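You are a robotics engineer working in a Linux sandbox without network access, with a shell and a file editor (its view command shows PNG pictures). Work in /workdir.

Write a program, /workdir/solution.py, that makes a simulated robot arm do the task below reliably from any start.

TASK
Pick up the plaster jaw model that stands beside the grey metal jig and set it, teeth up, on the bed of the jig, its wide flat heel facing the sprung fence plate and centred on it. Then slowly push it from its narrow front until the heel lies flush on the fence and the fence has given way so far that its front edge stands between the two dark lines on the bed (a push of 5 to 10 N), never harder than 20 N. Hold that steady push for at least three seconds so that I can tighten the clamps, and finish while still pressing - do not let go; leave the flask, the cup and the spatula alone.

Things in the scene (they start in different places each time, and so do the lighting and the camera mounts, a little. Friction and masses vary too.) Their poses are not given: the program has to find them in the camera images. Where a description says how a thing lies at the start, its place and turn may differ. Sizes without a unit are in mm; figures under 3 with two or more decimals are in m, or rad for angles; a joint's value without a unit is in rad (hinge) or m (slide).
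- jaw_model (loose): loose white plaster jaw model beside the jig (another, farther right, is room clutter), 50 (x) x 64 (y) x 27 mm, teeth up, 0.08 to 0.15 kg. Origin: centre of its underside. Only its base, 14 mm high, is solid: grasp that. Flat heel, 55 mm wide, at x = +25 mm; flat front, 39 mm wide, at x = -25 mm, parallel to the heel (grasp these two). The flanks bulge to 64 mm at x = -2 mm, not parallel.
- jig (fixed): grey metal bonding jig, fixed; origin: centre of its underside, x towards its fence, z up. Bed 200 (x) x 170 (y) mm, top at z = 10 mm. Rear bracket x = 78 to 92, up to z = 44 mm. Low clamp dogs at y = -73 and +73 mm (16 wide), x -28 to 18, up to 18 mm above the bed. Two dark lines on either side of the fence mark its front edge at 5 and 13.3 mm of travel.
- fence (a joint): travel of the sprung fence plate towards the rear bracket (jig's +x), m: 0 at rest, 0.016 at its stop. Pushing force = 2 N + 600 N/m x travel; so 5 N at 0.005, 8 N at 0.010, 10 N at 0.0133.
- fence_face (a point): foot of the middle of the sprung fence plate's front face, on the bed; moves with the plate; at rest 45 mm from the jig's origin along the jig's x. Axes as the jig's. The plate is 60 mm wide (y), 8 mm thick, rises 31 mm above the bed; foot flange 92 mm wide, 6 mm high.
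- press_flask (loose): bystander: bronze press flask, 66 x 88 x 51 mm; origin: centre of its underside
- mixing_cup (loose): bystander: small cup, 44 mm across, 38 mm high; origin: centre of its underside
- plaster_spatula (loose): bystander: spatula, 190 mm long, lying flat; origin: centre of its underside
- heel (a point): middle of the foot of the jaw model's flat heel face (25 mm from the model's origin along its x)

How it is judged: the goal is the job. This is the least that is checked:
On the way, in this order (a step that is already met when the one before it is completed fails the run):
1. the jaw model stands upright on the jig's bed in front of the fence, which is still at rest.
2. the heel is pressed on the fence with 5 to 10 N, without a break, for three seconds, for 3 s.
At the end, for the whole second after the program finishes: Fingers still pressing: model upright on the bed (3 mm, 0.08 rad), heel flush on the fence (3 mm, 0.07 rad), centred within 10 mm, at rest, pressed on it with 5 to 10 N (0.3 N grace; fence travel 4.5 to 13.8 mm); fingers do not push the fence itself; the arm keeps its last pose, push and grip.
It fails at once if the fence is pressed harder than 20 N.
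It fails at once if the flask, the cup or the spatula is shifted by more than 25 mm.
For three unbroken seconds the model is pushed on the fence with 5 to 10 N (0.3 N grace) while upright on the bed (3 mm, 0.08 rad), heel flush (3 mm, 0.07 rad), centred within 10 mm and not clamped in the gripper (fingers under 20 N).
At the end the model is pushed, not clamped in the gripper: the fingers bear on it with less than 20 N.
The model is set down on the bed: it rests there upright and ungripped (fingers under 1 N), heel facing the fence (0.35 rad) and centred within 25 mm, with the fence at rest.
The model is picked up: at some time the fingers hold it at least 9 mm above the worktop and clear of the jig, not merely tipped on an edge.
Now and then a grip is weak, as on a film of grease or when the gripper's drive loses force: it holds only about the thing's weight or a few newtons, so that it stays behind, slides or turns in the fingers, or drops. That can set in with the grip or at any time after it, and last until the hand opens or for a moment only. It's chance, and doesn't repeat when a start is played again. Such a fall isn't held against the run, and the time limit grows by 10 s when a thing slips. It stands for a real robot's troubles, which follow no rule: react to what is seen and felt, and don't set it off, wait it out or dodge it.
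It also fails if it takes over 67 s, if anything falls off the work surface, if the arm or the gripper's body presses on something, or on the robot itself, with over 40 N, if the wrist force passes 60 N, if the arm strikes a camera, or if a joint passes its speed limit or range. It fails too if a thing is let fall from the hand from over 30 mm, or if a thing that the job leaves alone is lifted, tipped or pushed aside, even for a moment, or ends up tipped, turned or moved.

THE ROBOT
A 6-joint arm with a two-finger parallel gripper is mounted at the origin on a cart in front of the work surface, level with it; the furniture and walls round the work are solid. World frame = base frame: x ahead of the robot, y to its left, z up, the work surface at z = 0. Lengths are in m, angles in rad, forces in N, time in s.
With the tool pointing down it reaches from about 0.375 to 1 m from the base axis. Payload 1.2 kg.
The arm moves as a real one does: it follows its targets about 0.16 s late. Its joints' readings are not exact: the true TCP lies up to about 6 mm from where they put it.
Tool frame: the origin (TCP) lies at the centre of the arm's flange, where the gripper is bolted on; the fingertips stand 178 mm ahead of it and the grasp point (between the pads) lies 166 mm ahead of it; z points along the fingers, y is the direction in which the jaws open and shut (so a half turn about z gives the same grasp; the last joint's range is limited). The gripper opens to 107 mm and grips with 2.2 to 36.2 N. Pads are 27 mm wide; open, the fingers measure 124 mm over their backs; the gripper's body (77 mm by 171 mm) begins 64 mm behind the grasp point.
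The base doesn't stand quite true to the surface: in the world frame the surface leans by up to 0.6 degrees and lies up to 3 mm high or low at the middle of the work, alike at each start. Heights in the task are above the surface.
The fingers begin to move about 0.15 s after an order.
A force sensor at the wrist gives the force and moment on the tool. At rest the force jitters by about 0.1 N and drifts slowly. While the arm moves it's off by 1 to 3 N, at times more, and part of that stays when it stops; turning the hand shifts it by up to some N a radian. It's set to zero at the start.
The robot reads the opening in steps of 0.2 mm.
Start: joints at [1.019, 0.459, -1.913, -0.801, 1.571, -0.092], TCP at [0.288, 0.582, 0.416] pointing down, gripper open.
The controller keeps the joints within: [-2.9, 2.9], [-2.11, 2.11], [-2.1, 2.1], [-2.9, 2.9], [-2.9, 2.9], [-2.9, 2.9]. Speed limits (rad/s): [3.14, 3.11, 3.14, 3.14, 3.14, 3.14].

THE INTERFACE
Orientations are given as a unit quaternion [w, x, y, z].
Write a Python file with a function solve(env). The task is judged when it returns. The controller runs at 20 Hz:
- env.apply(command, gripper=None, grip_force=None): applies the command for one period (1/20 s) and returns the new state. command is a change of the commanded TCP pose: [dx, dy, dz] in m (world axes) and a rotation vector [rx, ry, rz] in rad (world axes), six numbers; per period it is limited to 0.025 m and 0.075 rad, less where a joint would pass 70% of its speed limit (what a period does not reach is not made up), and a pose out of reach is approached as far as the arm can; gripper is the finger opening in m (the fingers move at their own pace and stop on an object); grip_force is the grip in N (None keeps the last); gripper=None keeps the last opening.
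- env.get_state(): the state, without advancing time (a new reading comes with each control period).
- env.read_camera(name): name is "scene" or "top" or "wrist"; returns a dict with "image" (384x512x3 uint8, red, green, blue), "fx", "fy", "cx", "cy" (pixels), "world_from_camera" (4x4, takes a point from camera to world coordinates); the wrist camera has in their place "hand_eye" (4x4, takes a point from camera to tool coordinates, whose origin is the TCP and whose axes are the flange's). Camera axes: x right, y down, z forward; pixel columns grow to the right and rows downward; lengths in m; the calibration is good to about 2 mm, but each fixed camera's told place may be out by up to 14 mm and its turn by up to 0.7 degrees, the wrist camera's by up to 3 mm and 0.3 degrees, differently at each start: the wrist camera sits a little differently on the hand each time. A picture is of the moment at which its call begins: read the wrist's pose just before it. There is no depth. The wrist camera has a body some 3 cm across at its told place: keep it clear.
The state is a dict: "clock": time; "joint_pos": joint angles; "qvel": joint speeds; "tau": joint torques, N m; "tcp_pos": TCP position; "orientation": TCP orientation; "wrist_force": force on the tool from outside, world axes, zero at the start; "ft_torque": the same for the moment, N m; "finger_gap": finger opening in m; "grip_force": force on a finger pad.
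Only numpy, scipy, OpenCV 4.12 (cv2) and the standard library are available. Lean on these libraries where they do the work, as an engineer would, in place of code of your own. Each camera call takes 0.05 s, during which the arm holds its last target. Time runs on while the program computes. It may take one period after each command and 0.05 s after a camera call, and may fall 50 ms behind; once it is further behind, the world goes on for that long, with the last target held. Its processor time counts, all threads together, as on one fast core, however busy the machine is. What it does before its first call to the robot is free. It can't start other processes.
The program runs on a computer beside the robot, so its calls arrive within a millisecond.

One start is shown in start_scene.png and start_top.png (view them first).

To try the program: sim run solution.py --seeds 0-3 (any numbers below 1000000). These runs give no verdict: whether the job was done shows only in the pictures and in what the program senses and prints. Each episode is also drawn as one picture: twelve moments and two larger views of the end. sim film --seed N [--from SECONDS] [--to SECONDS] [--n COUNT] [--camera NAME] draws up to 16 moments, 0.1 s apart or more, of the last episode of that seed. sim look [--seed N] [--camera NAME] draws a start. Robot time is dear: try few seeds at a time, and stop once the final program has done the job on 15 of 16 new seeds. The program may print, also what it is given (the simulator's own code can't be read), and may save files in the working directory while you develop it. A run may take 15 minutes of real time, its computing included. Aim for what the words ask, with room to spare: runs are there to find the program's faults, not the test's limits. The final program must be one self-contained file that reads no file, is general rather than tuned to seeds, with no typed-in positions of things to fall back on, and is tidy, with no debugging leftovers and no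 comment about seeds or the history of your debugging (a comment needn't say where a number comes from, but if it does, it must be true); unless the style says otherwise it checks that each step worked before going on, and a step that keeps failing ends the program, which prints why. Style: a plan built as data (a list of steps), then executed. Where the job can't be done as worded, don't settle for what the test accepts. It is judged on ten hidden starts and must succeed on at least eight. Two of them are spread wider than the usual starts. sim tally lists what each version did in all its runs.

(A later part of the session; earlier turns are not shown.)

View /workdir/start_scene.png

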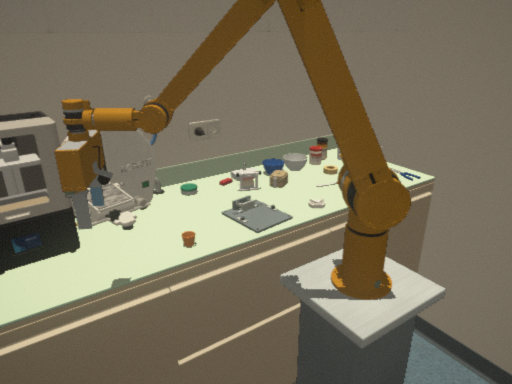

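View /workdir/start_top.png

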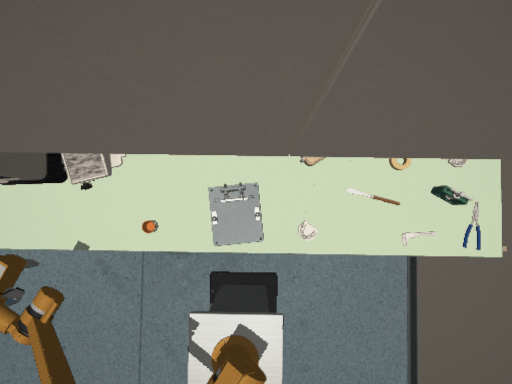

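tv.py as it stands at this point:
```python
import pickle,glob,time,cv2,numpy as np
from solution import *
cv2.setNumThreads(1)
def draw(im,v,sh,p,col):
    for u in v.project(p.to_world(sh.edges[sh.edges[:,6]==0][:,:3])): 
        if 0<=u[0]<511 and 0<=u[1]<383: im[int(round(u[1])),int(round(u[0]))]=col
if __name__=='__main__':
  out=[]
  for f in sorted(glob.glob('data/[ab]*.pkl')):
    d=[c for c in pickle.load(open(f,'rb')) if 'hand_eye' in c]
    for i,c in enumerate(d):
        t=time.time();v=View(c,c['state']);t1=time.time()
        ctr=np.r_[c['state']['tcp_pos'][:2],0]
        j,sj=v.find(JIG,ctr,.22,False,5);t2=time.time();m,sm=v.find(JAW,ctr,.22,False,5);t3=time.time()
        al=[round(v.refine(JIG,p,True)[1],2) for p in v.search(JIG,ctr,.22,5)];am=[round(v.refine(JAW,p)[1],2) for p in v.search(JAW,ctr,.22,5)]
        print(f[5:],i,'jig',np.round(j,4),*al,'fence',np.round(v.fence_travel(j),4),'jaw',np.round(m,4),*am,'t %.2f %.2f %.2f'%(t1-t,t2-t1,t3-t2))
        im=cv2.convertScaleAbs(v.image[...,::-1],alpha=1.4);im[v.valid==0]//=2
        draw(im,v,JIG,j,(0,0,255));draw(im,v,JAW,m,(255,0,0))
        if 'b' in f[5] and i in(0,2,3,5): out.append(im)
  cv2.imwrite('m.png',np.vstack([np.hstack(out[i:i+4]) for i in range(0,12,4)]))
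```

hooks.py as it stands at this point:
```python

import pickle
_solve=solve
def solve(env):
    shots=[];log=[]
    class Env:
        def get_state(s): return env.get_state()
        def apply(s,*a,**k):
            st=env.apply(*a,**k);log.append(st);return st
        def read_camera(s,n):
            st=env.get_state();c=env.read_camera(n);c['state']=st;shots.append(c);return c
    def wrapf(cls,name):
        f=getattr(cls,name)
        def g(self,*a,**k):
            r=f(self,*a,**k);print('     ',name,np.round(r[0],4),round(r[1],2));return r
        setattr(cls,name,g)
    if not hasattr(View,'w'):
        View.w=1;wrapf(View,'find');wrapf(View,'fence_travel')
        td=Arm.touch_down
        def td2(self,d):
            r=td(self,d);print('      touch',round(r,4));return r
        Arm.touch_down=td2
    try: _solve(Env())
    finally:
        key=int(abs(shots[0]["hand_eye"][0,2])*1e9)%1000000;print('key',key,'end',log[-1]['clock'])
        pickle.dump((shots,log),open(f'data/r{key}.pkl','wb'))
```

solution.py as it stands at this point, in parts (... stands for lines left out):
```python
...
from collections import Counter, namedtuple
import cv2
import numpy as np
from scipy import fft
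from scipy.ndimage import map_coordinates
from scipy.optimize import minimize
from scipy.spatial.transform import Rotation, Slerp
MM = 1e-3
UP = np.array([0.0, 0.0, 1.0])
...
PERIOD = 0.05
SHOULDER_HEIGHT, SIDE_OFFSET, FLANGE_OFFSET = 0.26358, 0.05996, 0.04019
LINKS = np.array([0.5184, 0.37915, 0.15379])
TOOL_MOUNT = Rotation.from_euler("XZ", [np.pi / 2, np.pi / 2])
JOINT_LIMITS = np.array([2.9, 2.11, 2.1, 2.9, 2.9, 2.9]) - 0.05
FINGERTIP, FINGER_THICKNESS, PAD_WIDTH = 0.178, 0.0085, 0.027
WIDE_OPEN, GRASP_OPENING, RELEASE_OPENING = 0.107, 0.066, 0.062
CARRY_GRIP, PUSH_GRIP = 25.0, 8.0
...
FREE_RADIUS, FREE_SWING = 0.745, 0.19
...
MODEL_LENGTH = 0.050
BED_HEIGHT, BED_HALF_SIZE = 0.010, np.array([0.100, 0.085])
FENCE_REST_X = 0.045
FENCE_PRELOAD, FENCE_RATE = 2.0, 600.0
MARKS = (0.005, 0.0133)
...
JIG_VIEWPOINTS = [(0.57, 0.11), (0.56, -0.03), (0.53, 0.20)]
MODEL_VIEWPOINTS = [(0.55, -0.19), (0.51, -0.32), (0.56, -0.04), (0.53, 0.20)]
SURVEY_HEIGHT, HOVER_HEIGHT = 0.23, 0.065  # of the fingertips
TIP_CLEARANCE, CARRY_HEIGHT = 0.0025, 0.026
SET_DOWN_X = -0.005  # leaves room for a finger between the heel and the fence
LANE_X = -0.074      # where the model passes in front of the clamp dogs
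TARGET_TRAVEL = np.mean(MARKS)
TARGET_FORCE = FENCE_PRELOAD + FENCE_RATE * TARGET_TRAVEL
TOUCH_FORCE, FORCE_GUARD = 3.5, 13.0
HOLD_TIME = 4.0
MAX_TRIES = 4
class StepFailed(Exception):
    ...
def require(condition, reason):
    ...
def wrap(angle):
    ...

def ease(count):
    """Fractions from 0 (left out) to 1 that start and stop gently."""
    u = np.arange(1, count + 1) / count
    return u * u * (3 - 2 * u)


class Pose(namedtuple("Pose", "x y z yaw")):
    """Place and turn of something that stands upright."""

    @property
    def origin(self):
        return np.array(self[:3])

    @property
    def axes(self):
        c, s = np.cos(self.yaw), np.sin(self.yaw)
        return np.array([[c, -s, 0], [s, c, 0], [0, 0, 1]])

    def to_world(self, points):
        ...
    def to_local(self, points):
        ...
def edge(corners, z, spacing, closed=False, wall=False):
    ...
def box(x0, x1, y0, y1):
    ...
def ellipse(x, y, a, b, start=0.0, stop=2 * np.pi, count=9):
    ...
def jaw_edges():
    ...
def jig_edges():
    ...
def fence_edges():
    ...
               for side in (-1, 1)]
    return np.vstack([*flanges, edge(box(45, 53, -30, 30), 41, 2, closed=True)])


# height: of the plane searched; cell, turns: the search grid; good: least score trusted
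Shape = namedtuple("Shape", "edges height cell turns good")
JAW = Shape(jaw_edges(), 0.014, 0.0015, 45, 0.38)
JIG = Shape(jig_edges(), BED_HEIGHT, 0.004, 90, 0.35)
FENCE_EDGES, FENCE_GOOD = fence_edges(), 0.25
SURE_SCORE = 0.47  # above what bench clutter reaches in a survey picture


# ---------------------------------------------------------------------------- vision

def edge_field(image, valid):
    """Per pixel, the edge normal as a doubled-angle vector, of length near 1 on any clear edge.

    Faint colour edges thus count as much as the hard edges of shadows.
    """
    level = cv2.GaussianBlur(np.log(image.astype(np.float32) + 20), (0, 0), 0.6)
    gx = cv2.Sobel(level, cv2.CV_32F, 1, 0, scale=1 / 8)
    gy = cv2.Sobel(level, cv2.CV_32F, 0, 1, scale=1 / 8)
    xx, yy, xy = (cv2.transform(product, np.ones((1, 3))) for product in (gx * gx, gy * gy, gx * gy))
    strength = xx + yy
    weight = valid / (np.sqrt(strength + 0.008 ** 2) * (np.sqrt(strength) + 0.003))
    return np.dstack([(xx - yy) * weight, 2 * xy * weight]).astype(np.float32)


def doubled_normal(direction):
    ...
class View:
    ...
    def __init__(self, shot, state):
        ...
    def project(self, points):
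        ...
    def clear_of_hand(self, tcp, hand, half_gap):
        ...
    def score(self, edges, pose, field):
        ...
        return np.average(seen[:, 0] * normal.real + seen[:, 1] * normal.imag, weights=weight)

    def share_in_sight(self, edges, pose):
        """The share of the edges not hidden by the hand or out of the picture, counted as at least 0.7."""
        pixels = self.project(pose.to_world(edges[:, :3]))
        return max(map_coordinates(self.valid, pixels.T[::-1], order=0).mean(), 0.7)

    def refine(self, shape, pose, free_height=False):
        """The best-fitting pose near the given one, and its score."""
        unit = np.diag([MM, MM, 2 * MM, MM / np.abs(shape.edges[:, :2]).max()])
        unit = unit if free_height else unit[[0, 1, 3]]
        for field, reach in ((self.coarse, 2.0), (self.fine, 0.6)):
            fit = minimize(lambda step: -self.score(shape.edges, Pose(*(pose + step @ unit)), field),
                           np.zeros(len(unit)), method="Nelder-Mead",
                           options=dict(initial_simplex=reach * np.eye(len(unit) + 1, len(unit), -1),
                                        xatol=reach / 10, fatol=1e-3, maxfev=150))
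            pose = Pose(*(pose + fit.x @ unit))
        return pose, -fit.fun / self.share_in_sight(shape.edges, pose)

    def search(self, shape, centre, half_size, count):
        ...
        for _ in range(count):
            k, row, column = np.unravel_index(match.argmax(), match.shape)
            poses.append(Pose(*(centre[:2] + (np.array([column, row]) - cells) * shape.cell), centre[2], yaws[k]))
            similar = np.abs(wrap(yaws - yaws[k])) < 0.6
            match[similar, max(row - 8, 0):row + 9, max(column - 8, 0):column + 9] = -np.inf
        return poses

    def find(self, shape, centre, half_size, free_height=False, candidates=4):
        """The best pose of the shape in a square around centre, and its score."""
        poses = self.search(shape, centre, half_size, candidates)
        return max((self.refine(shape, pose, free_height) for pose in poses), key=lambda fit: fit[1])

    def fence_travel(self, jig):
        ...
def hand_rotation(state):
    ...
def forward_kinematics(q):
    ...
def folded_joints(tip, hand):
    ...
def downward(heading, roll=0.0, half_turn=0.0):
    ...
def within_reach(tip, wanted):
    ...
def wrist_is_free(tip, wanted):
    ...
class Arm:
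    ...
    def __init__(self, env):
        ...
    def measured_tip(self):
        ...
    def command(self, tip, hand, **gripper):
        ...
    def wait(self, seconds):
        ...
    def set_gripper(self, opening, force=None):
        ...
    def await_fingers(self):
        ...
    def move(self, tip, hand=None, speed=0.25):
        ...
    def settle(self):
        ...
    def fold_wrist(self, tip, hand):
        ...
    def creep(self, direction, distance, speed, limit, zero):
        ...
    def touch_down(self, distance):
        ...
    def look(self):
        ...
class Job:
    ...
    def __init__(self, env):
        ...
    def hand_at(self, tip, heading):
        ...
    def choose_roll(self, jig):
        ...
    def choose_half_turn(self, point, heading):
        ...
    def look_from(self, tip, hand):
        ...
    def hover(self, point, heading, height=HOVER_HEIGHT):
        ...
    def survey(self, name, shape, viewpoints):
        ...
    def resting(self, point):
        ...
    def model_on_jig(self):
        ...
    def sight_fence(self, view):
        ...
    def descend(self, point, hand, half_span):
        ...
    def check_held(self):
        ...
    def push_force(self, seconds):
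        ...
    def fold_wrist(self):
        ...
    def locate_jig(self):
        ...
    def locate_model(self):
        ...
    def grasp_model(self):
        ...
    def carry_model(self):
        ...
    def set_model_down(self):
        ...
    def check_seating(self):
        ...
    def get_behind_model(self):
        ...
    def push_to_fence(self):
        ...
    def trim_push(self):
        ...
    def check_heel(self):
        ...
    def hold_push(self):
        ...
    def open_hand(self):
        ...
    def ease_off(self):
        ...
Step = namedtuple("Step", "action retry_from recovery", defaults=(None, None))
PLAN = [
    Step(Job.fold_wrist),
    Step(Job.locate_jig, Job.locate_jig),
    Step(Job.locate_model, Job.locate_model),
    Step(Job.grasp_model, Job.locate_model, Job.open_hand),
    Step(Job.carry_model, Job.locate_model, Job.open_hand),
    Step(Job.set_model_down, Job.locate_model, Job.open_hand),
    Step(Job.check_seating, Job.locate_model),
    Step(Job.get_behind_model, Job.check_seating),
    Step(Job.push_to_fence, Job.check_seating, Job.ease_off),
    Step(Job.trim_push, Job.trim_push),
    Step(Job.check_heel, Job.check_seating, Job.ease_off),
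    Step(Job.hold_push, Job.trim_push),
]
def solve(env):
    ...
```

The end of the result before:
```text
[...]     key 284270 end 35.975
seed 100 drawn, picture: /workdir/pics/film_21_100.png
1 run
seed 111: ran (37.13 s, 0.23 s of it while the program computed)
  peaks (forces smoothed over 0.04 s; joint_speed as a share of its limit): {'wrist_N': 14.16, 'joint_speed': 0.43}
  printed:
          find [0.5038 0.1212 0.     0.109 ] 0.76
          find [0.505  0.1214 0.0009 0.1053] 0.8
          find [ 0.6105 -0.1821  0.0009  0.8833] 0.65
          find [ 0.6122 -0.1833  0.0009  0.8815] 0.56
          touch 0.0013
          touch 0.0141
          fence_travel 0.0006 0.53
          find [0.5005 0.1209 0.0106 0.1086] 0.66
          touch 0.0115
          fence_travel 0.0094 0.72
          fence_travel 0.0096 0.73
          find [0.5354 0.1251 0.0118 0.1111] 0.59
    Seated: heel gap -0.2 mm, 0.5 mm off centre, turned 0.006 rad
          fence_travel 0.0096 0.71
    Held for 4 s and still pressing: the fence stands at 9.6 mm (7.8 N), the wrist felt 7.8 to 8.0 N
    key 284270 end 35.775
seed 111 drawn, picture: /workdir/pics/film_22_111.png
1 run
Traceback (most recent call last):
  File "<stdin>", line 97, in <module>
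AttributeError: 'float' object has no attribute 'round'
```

```bash
cd /workdir; sed -i 's/key=int(abs(shots\[0\]\["hand_eye"\]\[0,2\])\*1e9)%1000000/key=int(shots[0]["image"].sum())%1000000/' hooks.py; python3 - <<'E'
from solution import *
for x,y,a in [(.609,.234,-.19),(.6,.25,.3),(.68,.25,0),(.55,.28,0),(.6,.28,.3),(.7,.2,0),(.73,.15,0),(.59,.2,.28),(.64,.18,-.2)]:
    try:
        r=Job.choose_roll(None,Pose(x,y,0,a));tip=np.array([x,y,.01]);h=within_reach(tip,downward(a,r));print(x,y,a,r,round((h*downward(a,r).inv()).magnitude(),2),folded_joints(tip,h).round(2))
    except StepFailed as e: print(x,y,a,e)
for r in (0,.3,.5):
  for x,y,a in [(.62,-.3,1),(.62,-.3,-1),(.62,-.1,1),(.62,-.1,-1),(.44,-.1,-1)]:
    tip=np.array([x,y,.0]);h=within_reach(tip,downward(a,r));print(r,x,y,a,round((h*downward(a,r).inv()).magnitude(),2),folded_joints(tip,h).round(2))
E
sim film --seed 139 --from 9 --to 15 --n 12 --camera wrist
```

View /workdir/pics/film_19_12.png

```text
0.609 0.234 -0.19 0.32999999999999996 0.0 [ 0.17  1.15 -1.1   2.34 -1.88  1.95]
0.6 0.25 0.3 0.36 0.0 [ 0.18  1.24 -0.95  2.56 -1.93  1.45]
0.68 0.25 0 0.36 0.0 [ 0.16  1.35 -0.64  2.66 -1.93  1.75]
0.55 0.28 0 0.39 0.0 [ 0.24  1.11 -1.24  2.26 -1.95  1.83]
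0.6 0.28 0.3 0.51 0.0 [ 0.18  1.29 -0.9   2.59 -2.08  1.44]
0.7 0.2 0 0.09 0.0 [ 0.17  1.42 -0.46  2.82 -1.66  1.74]
0.73 0.15 0 0.0 0.06 [ 0.12  1.45 -0.36  2.85 -1.58  1.69]
0.59 0.2 0.28 0.12 0.0 [ 0.19  1.18 -1.08  2.47 -1.69  1.48]
0.64 0.18 -0.2 0.09 0.0 [ 0.16  1.23 -0.91  2.54 -1.66  1.93]
0 0.62 -0.3 1 0.0 [-0.54  1.32 -0.72  2.67 -1.57  0.03]
0 0.62 -0.3 -1 0.0 [-0.54  1.32 -0.72  2.67 -1.57  2.03]
0 0.62 -0.1 1 0.0 [-0.26  1.19 -1.05  2.47 -1.57  0.32]
0 0.62 -0.1 -1 0.0 [-0.26  1.19 -1.05  2.47 -1.57  2.32]
0 0.44 -0.1 -1 0.0 [-0.36  0.97 -1.7   2.04 -1.57  2.21]
0.3 0.62 -0.3 1 0.2 [-0.55  1.41 -0.57  2.84 -1.6   0.02]
0.3 0.62 -0.3 -1 0.0 [-0.63  1.24 -0.91  2.45 -1.85  1.96]
0.3 0.62 -0.1 1 0.03 [-0.29  1.36 -0.78  2.84 -1.66  0.27]
0.3 0.62 -0.1 -1 0.0 [-0.34  1.09 -1.26  2.18 -1.81  2.26]
0.3 0.44 -0.1 -1 0.0 [-0.48  0.91 -1.83  1.82 -1.83  2.11]
0.5 0.62 -0.3 1 0.4 [-0.55  1.41 -0.57  2.84 -1.62  0.  ]
0.5 0.62 -0.3 -1 0.0 [-0.68  1.21 -1.    2.33 -2.04  1.93]
0.5 0.62 -0.1 1 0.22 [-0.31  1.36 -0.78  2.84 -1.73  0.22]
0.5 0.62 -0.1 -1 0.0 [-0.39  1.05 -1.38  1.99 -1.98  2.24]
0.5 0.44 -0.1 -1 0.0 [-0.57  0.9  -1.91  1.68 -2.02  2.05]
picture: /workdir/pics/part_1_139.png
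```

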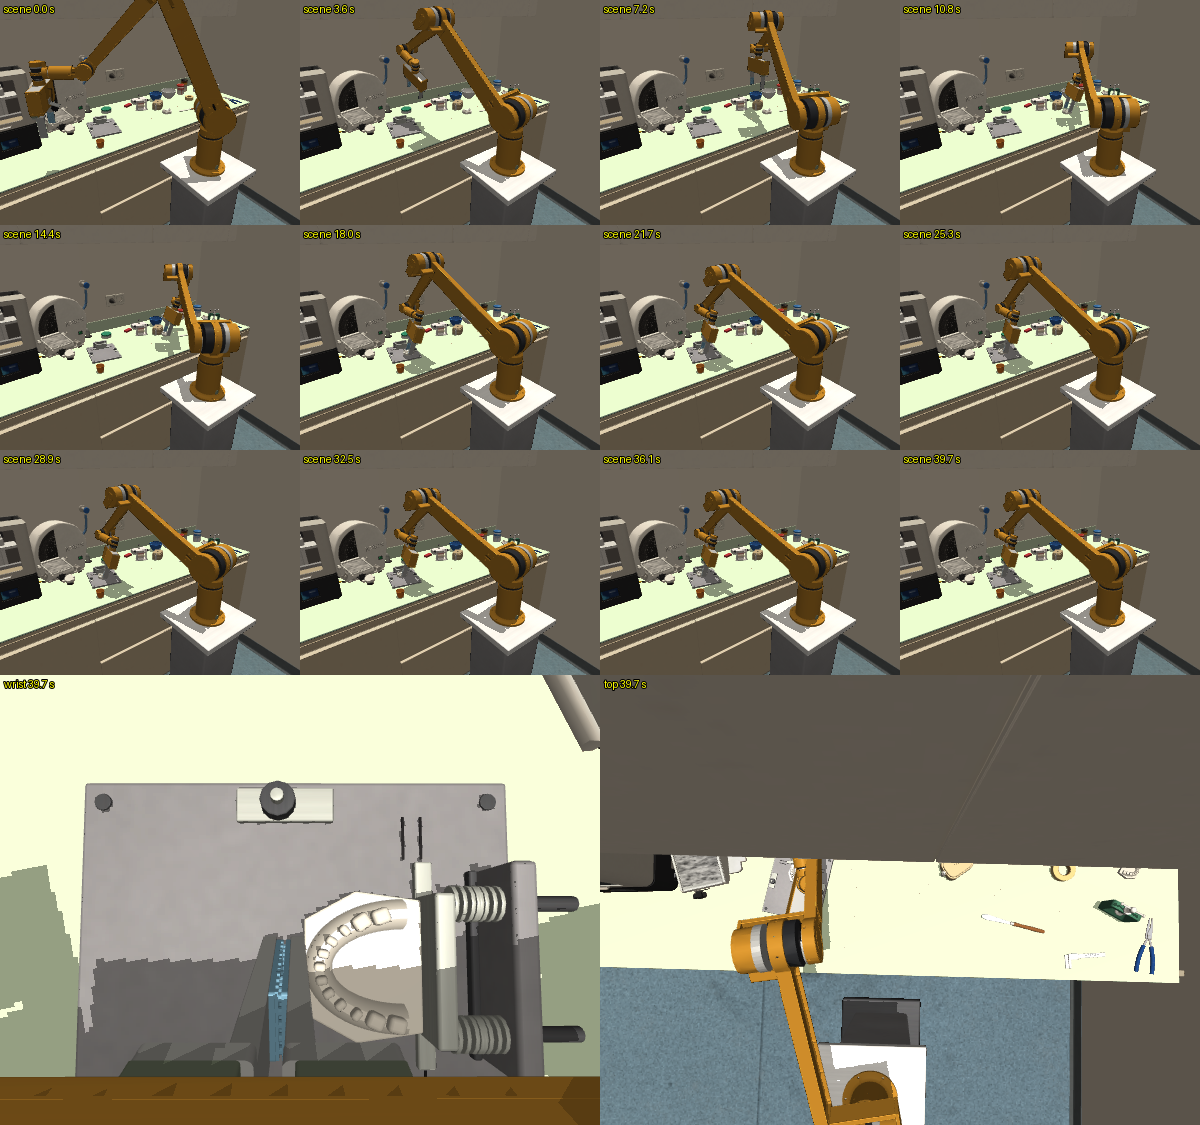

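View /workdir/pics/part_1_139.png

```bash
cd /workdir; sed -n '/^class Job/,$p' solution.py; awk 'length>115' solution.py
```

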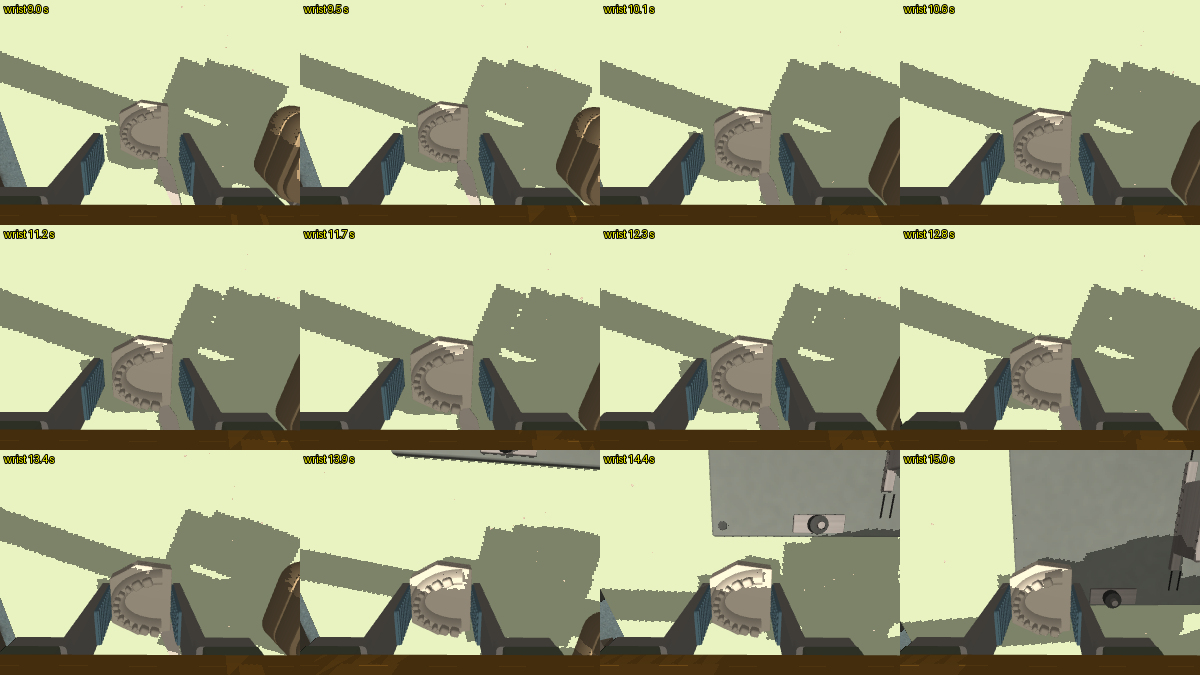

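```text
class Job:
    """The steps of the plan and what they have learnt about the scene."""

    def __init__(self, env):
        self.arm = Arm(env)
        self.jig = self.model = None
        self.model_guess = None  # where to look for the model first
        self.surveys = Counter()
        self.roll = 0.0          # of the hand about its jaw line, from the grasp on
        self.half_turn = 0.0     # 0 or pi: which of the two equal grasps the hand uses
        self.grasp_height = None
        self.push_axis = self.force_zero = None

    # Helpers

    def hand_at(self, tip, heading):
        return within_reach(tip, downward(heading, self.roll, self.half_turn))

    def choose_roll(self, jig):
        """The least roll that keeps the wrist free at the jig. Grasped with it, the model stays level."""
        tips = jig.to_world([(x, 0, BED_HEIGHT) for x in np.linspace(LANE_X, 0.01, 4)])
        for roll in np.arange(0, 0.61, 0.03):
            if all(wrist_is_free(tip, downward(jig.yaw, roll)) for tip in tips):
                return roll
        raise StepFailed("there is no room for the wrist behind the jig")

    def choose_half_turn(self, point, heading):
        """Changes to the other grasp if this one brings the last joint near its limit."""
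        first_joint = np.arctan2(point[1], point[0]) - SIDE_OFFSET / np.hypot(*point[:2])
        last_joint = first_joint + np.pi / 2 - heading - self.half_turn
        if abs(wrap(last_joint)) > 2.5:
            self.half_turn = np.pi - self.half_turn

    def look_from(self, tip, hand):
        """Rises clear of everything, goes to the pose and takes a picture there."""
        arm = self.arm
        safe = (self.jig.z if self.jig else 0) + 0.05
        if arm.tip[2] < safe:
            lifted = np.array([*arm.tip[:2], safe + 0.01])
            arm.move(lifted, within_reach(lifted, arm.hand), speed=0.09)
        if np.linalg.norm(tip - arm.tip) > MM or (hand * arm.hand.inv()).magnitude() > 0.01:
            arm.move(tip, hand)
        arm.settle()
        return arm.look()

    def hover(self, point, heading, height=HOVER_HEIGHT):
        """A close picture, with the fingers aimed at point from the given height."""
        aim = downward(heading, self.roll).apply(UP)
        tip = point + aim * height / aim[2]
        return self.look_from(tip, self.hand_at(tip, heading))

    def survey(self, name, shape, viewpoints):
        """Looks over the bench until the shape is seen; each new survey starts one viewpoint on."""
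        self.half_turn, fits = 0.0, []
        for x, y in np.roll(viewpoints, -self.surveys[name], axis=0):
            point = np.array([x, y, self.jig.z if self.jig else 0])
            view = self.look_from(point + SURVEY_HEIGHT * UP, downward(0))
            fits.append(view.find(shape, point, 0.22, candidates=10))
            if fits[-1][1] > SURE_SCORE:
                break
        self.surveys[name] += 1
        pose, score = max(fits, key=lambda fit: fit[1])
        require(score > shape.good, f"the {name} is nowhere to be seen on the bench")
        return pose

    def resting(self, point):
        """The point on the worktop or the bed under the given one."""
        over_bed = np.all(np.abs(self.jig.to_local(point)[:2]) < BED_HALF_SIZE)
        return np.array([*point[:2], self.jig.z + BED_HEIGHT * over_bed])

    def model_on_jig(self):
        """The model's x, y and turn in the jig's frame."""
        return *self.jig.to_local(self.model.origin)[:2], wrap(self.model.yaw - self.jig.yaw)

    def sight_fence(self, view):
        """The fence's travel, measured against the bed in the same picture."""
        jig, score = view.refine(JIG, self.jig, free_height=True)
        require(score > JIG.good, "the jig is not where it was seen")
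        self.jig = jig
        travel, score = view.fence_travel(jig)
        require(score > FENCE_GOOD, "the fence cannot be made out")
        return travel

    def descend(self, point, hand, half_span):
        """Comes down on the surface at point; returns the fingertip height at contact and as expected.

        half_span is how far the fingers extend along the jaw line: a slanted hand touches with a corner.
        """
        expected = point[2] + np.abs(hand.as_matrix()[2, :2]) @ [PAD_WIDTH / 2, half_span]
        self.arm.move(np.array([*point[:2], expected + 0.015]), hand, speed=0.07)
        return self.arm.touch_down(expected - point[2] + 0.028), expected

    def check_held(self):
        if abs(self.arm.state["finger_gap"] - MODEL_LENGTH) > 0.005:
            self.model_guess = self.arm.measured_tip()
            raise StepFailed("the model has slipped from the fingers")

    def push_force(self, seconds):
        return (self.force_zero - self.arm.wait(seconds)) @ self.push_axis

    # Steps

    def fold_wrist(self):
        tip = np.array([*JIG_VIEWPOINTS[0], SURVEY_HEIGHT])
        self.arm.fold_wrist(tip, downward(0))
        require(self.arm.state["joint_pos"][4] < -1, "the wrist did not fold over")

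    def locate_jig(self):
        self.jig = None
        rough = self.survey("jig", JIG, JIG_VIEWPOINTS)
        self.roll = self.choose_roll(rough)
        view = self.hover(rough.origin, rough.yaw, 0.10)
        jig, score = view.find(JIG, rough.origin, 0.02, free_height=True)
        require(score > JIG.good, "the jig does not show from close by")
        self.jig = jig

    def locate_model(self):
        guess, self.model_guess = self.model_guess, None
        heading = self.model.yaw if self.model else self.jig.yaw
        self.arm.set_gripper(WIDE_OPEN if guess is None else GRASP_OPENING)
        if guess is None:
            rough = self.survey("model", JAW, MODEL_VIEWPOINTS)
            guess, heading = rough.origin, rough.yaw
        for _ in range(3):
            guess = self.resting(guess)
            self.choose_half_turn(guess, heading)
            view = self.hover(guess, heading)
            model, score = view.find(JAW, guess, 0.05)
            require(score > JAW.good, "the model does not show upright from close by")
            self.model = model
            if (np.linalg.norm(self.resting(model.origin) - guess) < 0.008
                    and abs(wrap(model.yaw - heading)) < 0.3):
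                return
            guess, heading = model.origin, model.yaw
        raise StepFailed("the sightings of the model disagree")

    def grasp_model(self):
        arm, model = self.arm, self.model
        self.model_guess = model.origin
        arm.set_gripper(GRASP_OPENING)
        hand = self.hand_at(model.origin, model.yaw)
        arm.move(model.origin + 0.04 * UP, hand, speed=0.08)
        arm.await_fingers()
        reach = GRASP_OPENING / 2 + FINGER_THICKNESS
        corners = model.to_world(np.c_[box(-reach, reach, -PAD_WIDTH / 2, PAD_WIDTH / 2), np.zeros(4)])
        floor = max(self.resting(corner)[2] for corner in corners)
        contact, expected = self.descend(np.array([model.x, model.y, floor]), hand, reach)
        require(contact < expected + 0.007, "a finger came down on top of something")
        arm.move(np.array([model.x, model.y, contact + TIP_CLEARANCE]))
        arm.set_gripper(0.0, CARRY_GRIP)
        gap = arm.await_fingers()
        require(abs(gap - MODEL_LENGTH) < 0.003, f"the fingers closed to {gap / MM:.1f} mm")
        require(arm.state["grip_force"] > CARRY_GRIP / 2, "the grip is weak")
        self.grasp_height = arm.tip[2] - model.z

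    def carry_model(self):
        """Carries the model low, and round the clamp dogs, so that a slip leaves it upright."""
        arm, jig = self.arm, self.jig
        x, y, _ = self.model_on_jig()
        route = [(SET_DOWN_X, 0)]
        if abs(y) > 0.02:
            route.insert(0, (LANE_X, np.clip(y, -0.02, 0.02)))
        if abs(y) > 0.13 or (abs(y) > 0.02 and x > LANE_X + 0.01):
            route.insert(0, (LANE_X, np.clip(y, -0.13, 0.13)))
        height = CARRY_HEIGHT + self.grasp_height
        arm.watch = self.check_held
        lifted = np.array([*arm.tip[:2], jig.z + height])
        arm.move(lifted, self.hand_at(lifted, self.model.yaw), speed=0.05)
        arm.wait(0.2)
        for waypoint in route:
            tip = jig.to_world([*waypoint, height])
            arm.move(tip, self.hand_at(tip, jig.yaw), speed=0.12)

    def set_model_down(self):
        arm, jig = self.arm, self.jig
        spot = jig.to_world([SET_DOWN_X, 0, BED_HEIGHT])
        self.model, self.model_guess = Pose(*spot, jig.yaw), spot
        arm.watch = self.check_held
        contact, _ = self.descend(spot + self.grasp_height * UP, self.hand_at(spot, jig.yaw), MODEL_LENGTH / 2)
        arm.watch = None
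        arm.move(np.array([*arm.tip[:2], contact - 0.5 * MM]))
        arm.set_gripper(RELEASE_OPENING)
        require(arm.await_fingers() > MODEL_LENGTH + 0.006, "the fingers did not open")

    def check_seating(self):
        view = self.hover(self.model.origin, self.jig.yaw, 0.05)
        travel = self.sight_fence(view)
        model, score = view.find(JAW, self.resting(self.model.origin), 0.025)
        require(score > JAW.good, "the model is not upright on the bed")
        self.model, self.model_guess = model, model.origin
        x, y, turn = self.model_on_jig()
        require(abs(x - SET_DOWN_X) < 0.015 and abs(y) < 0.004 and abs(turn) < 0.12,
                f"the model stands {y / MM:.1f} mm off centre at x = {x / MM:.0f} mm, turned {turn:.2f} rad")
        require(travel < 0.003, "the fence is not at rest")

    def get_behind_model(self):
        arm, jig = self.arm, self.jig
        x, y, _ = self.model_on_jig()
        self.push_axis = jig.axes[:, 0]
        start = jig.to_world([x - MODEL_LENGTH / 2 - FINGER_THICKNESS - 0.009, y, BED_HEIGHT])
        hand = self.hand_at(jig.to_world([0, y, BED_HEIGHT]), jig.yaw)
        arm.set_gripper(0.0, PUSH_GRIP)
        arm.move(start + 0.04 * UP, hand, speed=0.08)
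        require(arm.await_fingers() < 0.003, "the fingers did not shut")
        contact, expected = self.descend(start, hand, FINGER_THICKNESS)
        require(contact < expected + 0.007, "the fingers came down on the model")
        arm.move(np.array([*start[:2], contact + TIP_CLEARANCE + MM]))
        arm.wait(0.3)
        self.force_zero = arm.wait(0.2)

    def push_to_fence(self):
        arm = self.arm
        flush_x = FENCE_REST_X - MODEL_LENGTH - FINGER_THICKNESS
        free_run = flush_x - self.jig.to_local(arm.tip)[0] - 0.004
        require(not arm.creep(self.push_axis, free_run, 0.012, TARGET_FORCE, self.force_zero),
                "the model sticks on the bed")
        require(arm.creep(self.push_axis, 0.024, 0.004, TARGET_FORCE, self.force_zero), "the fence was not felt")

    def trim_push(self):
        """Brings the fence's front edge midway between the marks."""
        for _ in range(5):
            self.arm.wait(0.4)
            error = TARGET_TRAVEL - self.sight_fence(self.arm.look())
            if abs(error) < 1.2 * MM:
                return
            guarded = self.arm.creep(np.sign(error) * self.push_axis, min(abs(error), 3 * MM), 0.004,
                                     FORCE_GUARD, self.force_zero)
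            require(not guarded, "the push grows too hard before the fence reaches the marks")
        raise StepFailed("the fence does not settle between the marks")

    def check_heel(self):
        view = self.arm.look()
        flush_x = FENCE_REST_X + self.sight_fence(view) - MODEL_LENGTH / 2
        model, score = view.find(JAW, self.jig.to_world([flush_x, 0, BED_HEIGHT]), 0.012)
        require(score > JAW.good, "the model is not upright at the fence")
        self.model = model
        x, y, turn = self.model_on_jig()
        report = f"heel gap {(flush_x - x) / MM:.1f} mm, {y / MM:.1f} mm off centre, turned {turn:.3f} rad"
        require(abs(flush_x - x) < 0.0025 and abs(y) < 0.007 and abs(turn) < 0.06, report)
        print(f"Seated: {report}")

    def hold_push(self):
        forces = [self.push_force(0.25) for _ in range(round(HOLD_TIME / 0.25))]
        felt = f"the wrist felt {min(forces):.1f} to {max(forces):.1f} N"
        require(np.ptp(forces) < 1.5 and TOUCH_FORCE < min(forces) and max(forces) < FORCE_GUARD, felt)
        travel = self.sight_fence(self.arm.look())
        seen = f"the fence stands at {travel / MM:.1f} mm ({FENCE_PRELOAD + FENCE_RATE * travel:.1f} N)"
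        require(MARKS[0] + MM < travel < MARKS[1] - MM, seen)
        print(f"Held for {HOLD_TIME:.0f} s and still pressing: {seen}, {felt}")

    # Recoveries

    def open_hand(self):
        self.arm.set_gripper(GRASP_OPENING)
        self.arm.await_fingers()

    def ease_off(self):
        """Lets the fence come back slowly, then draws the fingers away from the model."""
        arm = self.arm
        back = self.jig.to_local(arm.tip)[0] - (FENCE_REST_X - MODEL_LENGTH - FINGER_THICKNESS - 0.008)
        arm.move(arm.tip - max(back, 0.005) * self.push_axis, speed=0.015)
        self.model = Pose(*self.resting(arm.tip + 0.04 * self.push_axis), self.jig.yaw)


# When a step fails, its recovery (if any) is run and the plan resumes at retry_from.
Step = namedtuple("Step", "action retry_from recovery", defaults=(None, None))
PLAN = [
    Step(Job.fold_wrist),
    Step(Job.locate_jig, Job.locate_jig),
    Step(Job.locate_model, Job.locate_model),
    Step(Job.grasp_model, Job.locate_model, Job.open_hand),
    Step(Job.carry_model, Job.locate_model, Job.open_hand),
    Step(Job.set_model_down, Job.locate_model, Job.open_hand),
    Step(Job.check_seating, Job.locate_model),
    Step(Job.get_behind_model, Job.check_seating),
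    Step(Job.push_to_fence, Job.check_seating, Job.ease_off),
    Step(Job.trim_push, Job.trim_push),
    Step(Job.check_heel, Job.check_seating, Job.ease_off),
    Step(Job.hold_push, Job.trim_push),
]


def solve(env):
    job, failures, index = Job(env), Counter(), 0
    actions = [step.action for step in PLAN]
    while index < len(PLAN):
        step = PLAN[index]
        try:
            step.action(job)
            index += 1
        except StepFailed as reason:
            job.arm.watch = None
            name = step.action.__name__
            failures[name] += 1
            print(f"{job.arm.state['clock']:.1f} s: {name} failed: {reason}")
            if step.retry_from is None or failures[name] >= MAX_TRIES:
                print(f"Giving up: {name} has failed {failures[name]} time(s).")
                return
            if step.recovery:
                step.recovery(job)
            index = actions.index(step.retry_from)
```

```bash
cd /workdir; python3 - <<'E'
s=open('solution.py').read()
def rep(a,b):
    global s
    assert a in s,a
    s=s.replace(a,b)
rep("0.004, 90, 0.35)","0.004, 90, 0.45)")
rep("Step(Job.set_model_down, Job.locate_model,","Step(Job.set_model_down, Job.check_seating,")
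rep('''close by")
        self.jig = jig
''','''close by")
        self.jig, self.roll = jig, self.choose_roll(jig)
''')
rep("if fits[-1][1] > SURE_SCORE:","if fits[-1][1] > shape.good + SURE_MARGIN:")
rep("SURE_SCORE = 0.47  # above what bench clutter reaches in a survey picture","SURE_MARGIN = 0.1  # bench clutter can come near a good score in a survey picture")
open('solution.py','w').write(s)
import pickle,glob
from solution import *
for f in sorted(glob.glob('data/r*.pkl')):
    sh,_=pickle.load(open(f,'rb'));o=[]
    for c in sh[:3]:
        v=View(c,c['state']);ctr=np.r_[c['state']['tcp_pos'][:2],0]
        o.append(sorted({round(float(v.refine(JIG,p)[1]),2) for p in v.search(JIG,ctr,.22,10)})[::-1][:4])
    print(o)
E
(cat solution.py drop.py hooks.py; echo "DROPY=0.128") > d1.py; (cat solution.py drop.py hooks.py; echo "DROPY=0.116") > d2.py
(cat solution.py hooks.py; echo "JOINT_LIMITS[3]=2.5") > d3.py
sim run d1.py --seeds 42; sim run d2.py --seeds 43; sim run d3.py --seeds 41
```

```text
[[0.76, 0.55, 0.41, 0.32], [0.8, 0.53, 0.4, 0.38], [0.22, 0.21, 0.18, 0.16]]
[[0.68, 0.51, 0.36, 0.32], [0.7, 0.49, 0.35, 0.26], [0.22, 0.21, 0.2, 0.19]]
[[0.74, 0.57, 0.36, 0.31], [0.71, 0.52, 0.39, 0.37], [0.21, 0.18, 0.17, 0.16]]
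[[0.6, 0.47, 0.38, 0.33], [0.73, 0.5, 0.42, 0.4], [0.26, 0.24, 0.2, 0.18]]
[[0.72, 0.53, 0.36, 0.25], [0.73, 0.5, 0.36, 0.3], [0.49, 0.31, 0.25, 0.23]]
[[0.55, 0.46, 0.29, 0.24], [0.23, 0.21, 0.2, 0.16], [0.23, 0.21, 0.2, 0.19]]
[[0.73, 0.56, 0.37, 0.29], [0.73, 0.5, 0.34, 0.32], [0.17, 0.16, 0.15, 0.14]]
[[0.76, 0.53, 0.36, 0.32], [0.76, 0.49, 0.32, 0.27], [0.28, 0.2, 0.19, 0.15]]
[[0.76, 0.53, 0.34, 0.3], [0.77, 0.52, 0.36, 0.33], [0.32, 0.26, 0.25, 0.22]]
[[0.69, 0.46, 0.31, 0.28], [0.74, 0.49, 0.37, 0.32], [0.19, 0.18, 0.15, 0.14]]
seed 42: ran (45.57 s, 0.27 s of it while the program computed)
  peaks (forces smoothed over 0.04 s; joint_speed as a share of its limit): {'wrist_N': 11.2, 'joint_speed': 0.43}
  printed:
          find [0.635  0.1866 0.     0.1283] 0.74
          find [0.6369 0.1849 0.0009 0.1264] 0.77
          find [ 0.5019 -0.244   0.0009  0.4152] 0.69
          find [ 0.5031 -0.244   0.0009  0.4351] 0.61
          touch 0.0014
       INJECT [-0.074 -0.128  0.029]
    16.8 s: carry_model failed: the model has slipped from the fingers
          find [0.5783 0.0569 0.0009 0.1522] 0.6
          touch 0.0019
          touch 0.0144
          fence_travel 0.0012 0.48
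          find [0.6305 0.1855 0.0093 0.14  ] 0.64
          touch 0.0117
          fence_travel 0.0092 0.69
          fence_travel 0.0092 0.69
          find [0.6669 0.1909 0.0116 0.1443] 0.64
    Seated: heel gap -0.2 mm, 2.4 mm off centre, turned 0.014 rad
          fence_travel 0.0096 0.69
    Held for 4 s and still pressing: the fence stands at 9.6 mm (7.8 N), the wrist felt 7.8 to 7.9 N
    key 523148 end 44.2167
seed 42 drawn, picture: /workdir/pics/film_23_42.png
1 run
seed 43: ran (49.25 s, 0.55 s of it while the program computed)
  peaks (forces smoothed over 0.04 s; joint_speed as a share of its limit): {'wrist_N': 11.07, 'joint_speed': 0.43}
  printed:
          find [0.6326 0.0549 0.     0.2106] 0.67
          find [0.6324 0.0551 0.0011 0.2076] 0.74
          find [ 0.4333 -0.3271  0.0011 -0.3918] 0.6
          find [ 0.4356 -0.3268  0.0011 -0.3892] 0.63
          touch 0.0011
       INJECT [-0.074 -0.114  0.028]
    16.6 s: carry_model failed: the model has slipped from the fingers
          find [ 0.5798 -0.0604  0.0011  0.2614] 0.38
    18.6 s: locate_model failed: the model does not show upright from close by
          find [ 0.6776 -0.2987  0.0011 -0.3502] 0.36
          find [ 0.5793 -0.0594  0.0011  0.2615] 0.51
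          find [ 0.5801 -0.059   0.0011  0.2657] 0.39
          touch 0.0108
          touch 0.0228
          fence_travel 0.0004 0.4
          find [0.6267 0.0571 0.0109 0.226 ] 0.67
          touch 0.0115
          fence_travel 0.0094 0.61
          fence_travel 0.0092 0.6
          find [0.6617 0.0647 0.0123 0.2209] 0.62
    Seated: heel gap -0.5 mm, 3.9 mm off centre, turned 0.012 rad
          fence_travel 0.0094 0.61
    Held for 4 s and still pressing: the fence stands at 9.4 mm (7.6 N), the wrist felt 7.9 to 8.1 N
    key 794345 end 47.9
seed 43 drawn, picture: /workdir/pics/film_24_43.png
1 run
seed 41: stopped at 0.00 s: the program stopped with an error, or used up its computing time (0.0 s)
  peaks (forces smoothed over 0.04 s; joint_speed as a share of its limit): {'wrist_N': 0.0, 'joint_speed': 0.0}
  printed:
    Traceback (most recent call last):
      File "/workdir/d3.py", line 753, in solve
        try: _solve(Env())
             ~~~~~~^^^^^^^
      File "/workdir/d3.py", line 718, in solve
        step.action(job)
        ~~~~~~~~~~~^^^^^
      File "/workdir/d3.py", line 534, in fold_wrist
        self.arm.fold_wrist(tip, downward(0))
        ~~~~~~~~~~~~~~~~~~~^^^^^^^^^^^^^^^^^^
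      File "/workdir/d3.py", line 401, in fold_wrist
        q = start + u * (goal - start)
                         ~~~~~^~~~~~~
    TypeError: unsupported operand type(s) for -: 'NoneType' and 'float'
    
    During handling of the above exception, another exception occurred:
    
    Traceback (most recent call last):
      File "/workdir/d3.py", line 755, in solve
        key=int(shots[0]["image"].sum())%1000000;print('key',key,'end',log[-1]['clock'])
                ~~~~~^^^
    IndexError: list index out of range
1 run
```

```bash
cd /workdir; python3 - <<'E'
s=open('solution.py').read()
def rep(a,b):
    global s
    assert a in s,a
    s=s.replace(a,b)
rep('''class Pose(namedtuple("Pose", "x y z yaw")):
    """Place and turn of something that stands upright."""''','''class Pose(namedtuple("Pose", "x y z yaw tilt_x tilt_y", defaults=(0.0, 0.0))):
    """Place and turn of something that stands upright, or nearly so."""''')
rep('''        c, s = np.cos(self.yaw), np.sin(self.yaw)
        return np.array([[c, -s, 0], [s, c, 0], [0, 0, 1]])
''','''        return cv2.Rodrigues(self.yaw * UP)[0] @ cv2.Rodrigues(np.array([self.tilt_x, self.tilt_y, 0.0]))[0]
''')
rep('''    def refine(self, shape, pose, free_height=False):
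        """The best-fitting pose near the given one, and its score."""
        unit = np.diag([MM, MM, 2 * MM, MM / np.abs(shape.edges[:, :2]).max()])
        unit = unit if free_height else unit[[0, 1, 3]]
''','''    def refine(self, shape, pose, free=SLIDE):
        """The best-fitting pose near the given one, and its score."""
        unit = np.diag([MM, MM, 2 * MM, MM / np.abs(shape.edges[:, :2]).max(), 0.08, 0.08])[free]
''')
rep("maxfev=150","maxfev=50 * len(unit)")
rep("half_size, free_height=False, candidates","half_size, free=SLIDE, candidates")
rep("self.refine(shape, pose, free_height)","self.refine(shape, pose, free)")
rep("free_height=True","SLIDE_AND_RISE")
rep("def edge_field(","# Which fields of a Pose a fit may change\nSLIDE, SLIDE_AND_RISE, ANY_MOTION = [0, 1, 3], [0, 1, 2, 3], [0, 1, 2, 3, 4, 5]\n\n\ndef edge_field(")
open('solution.py','w').write(s)
import pickle
from solution import *
from tv import draw
sh,_=pickle.load(open('data/r794345.pkl','rb'));o=[]
for i in (3,4,7):
    c=sh[i];v=View(c,c['state']);g=np.array([.58,-.06,.001]) if i>3 else np.array([.435,-.327,.001])
    for p in v.search(JAW,g,.05,4):
        a=v.refine(JAW,p);b=v.refine(JAW,a[0],ANY_MOTION);print(i,np.round(a[0],4),round(a[1],2),np.round(b[0],4),round(b[1],2))
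    im=v.image[...,::-1].copy();draw(im,v,JAW,v.refine(JAW,v.find(JAW,g,.05)[0],ANY_MOTION)[0],(0,0,255));o.append(im[100:340,130:370])
cv2.imwrite('m.png',cv2.resize(np.hstack(o),None,fx=2.5,fy=2.5))
E
wc -l solution.py
```

View /workdir/m.png

```text
3 [ 0.4356 -0.3268  0.001  -0.3892  0.      0.    ] 0.63 [ 0.4357 -0.3269  0.004  -0.3901 -0.0541  0.0094] 0.65
3 [ 4.3480e-01 -3.3110e-01  1.0000e-03  1.0577e+00  0.0000e+00  0.0000e+00] 0.26 [ 4.3480e-01 -3.3620e-01 -1.0000e-03  1.1805e+00 -3.8430e-01  3.6030e-01] 0.33
3 [ 4.4510e-01 -3.2320e-01  1.0000e-03 -2.3634e+00  0.0000e+00  0.0000e+00] 0.27 [ 0.4421 -0.324  -0.0104 -2.1266  0.1008  0.3984] 0.36
3 [ 4.3590e-01 -3.2680e-01  1.0000e-03  2.7683e+00  0.0000e+00  0.0000e+00] 0.29 [ 4.3630e-01 -3.2280e-01  1.8000e-03  2.7536e+00 -1.7890e-01 -9.8900e-02] 0.32
4 [ 0.5798 -0.0605  0.001   0.2638  0.      0.    ] 0.38 [ 0.5798 -0.0552  0.0108  0.2772  0.1989  0.0298] 0.52
4 [ 5.7980e-01 -4.9800e-02  1.0000e-03 -1.4575e+00  0.0000e+00  0.0000e+00] 0.36 [ 0.5758 -0.0554 -0.0117 -1.4409 -0.1509 -0.1659] 0.41
4 [ 5.8050e-01 -5.8500e-02  1.0000e-03  2.7401e+00  0.0000e+00  0.0000e+00] 0.23 [ 5.8030e-01 -6.3200e-02  2.1000e-03  2.8198e+00  2.8610e-01 -3.4300e-02] 0.24
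4 [ 5.8060e-01 -6.0400e-02  1.0000e-03  2.0266e+00  0.0000e+00  0.0000e+00] 0.26 [ 0.5768 -0.0665 -0.006   1.9917  0.3533  0.1792] 0.32
7 [ 0.58   -0.059   0.001   0.2652  0.      0.    ] 0.39 [ 0.5785 -0.0549  0.0105  0.2685  0.1893 -0.0078] 0.53
7 [ 5.7970e-01 -5.5400e-02  1.0000e-03 -2.9231e+00  0.0000e+00  0.0000e+00] 0.28 [ 5.7980e-01 -5.4600e-02  2.0000e-04 -2.9318e+00 -6.5400e-02  3.5600e-02] 0.3
7 [ 0.573  -0.0563  0.001  -0.0943  0.      0.    ] 0.28 [ 0.5784 -0.0579  0.007   0.0446 -0.1285 -0.4885] 0.33
7 [ 5.8230e-01 -5.5300e-02  1.0000e-03 -1.7164e+00  0.0000e+00  0.0000e+00] 0.25 [ 0.5797 -0.0546 -0.0152 -1.449  -0.0524  0.1949] 0.41
732 solution.py
```

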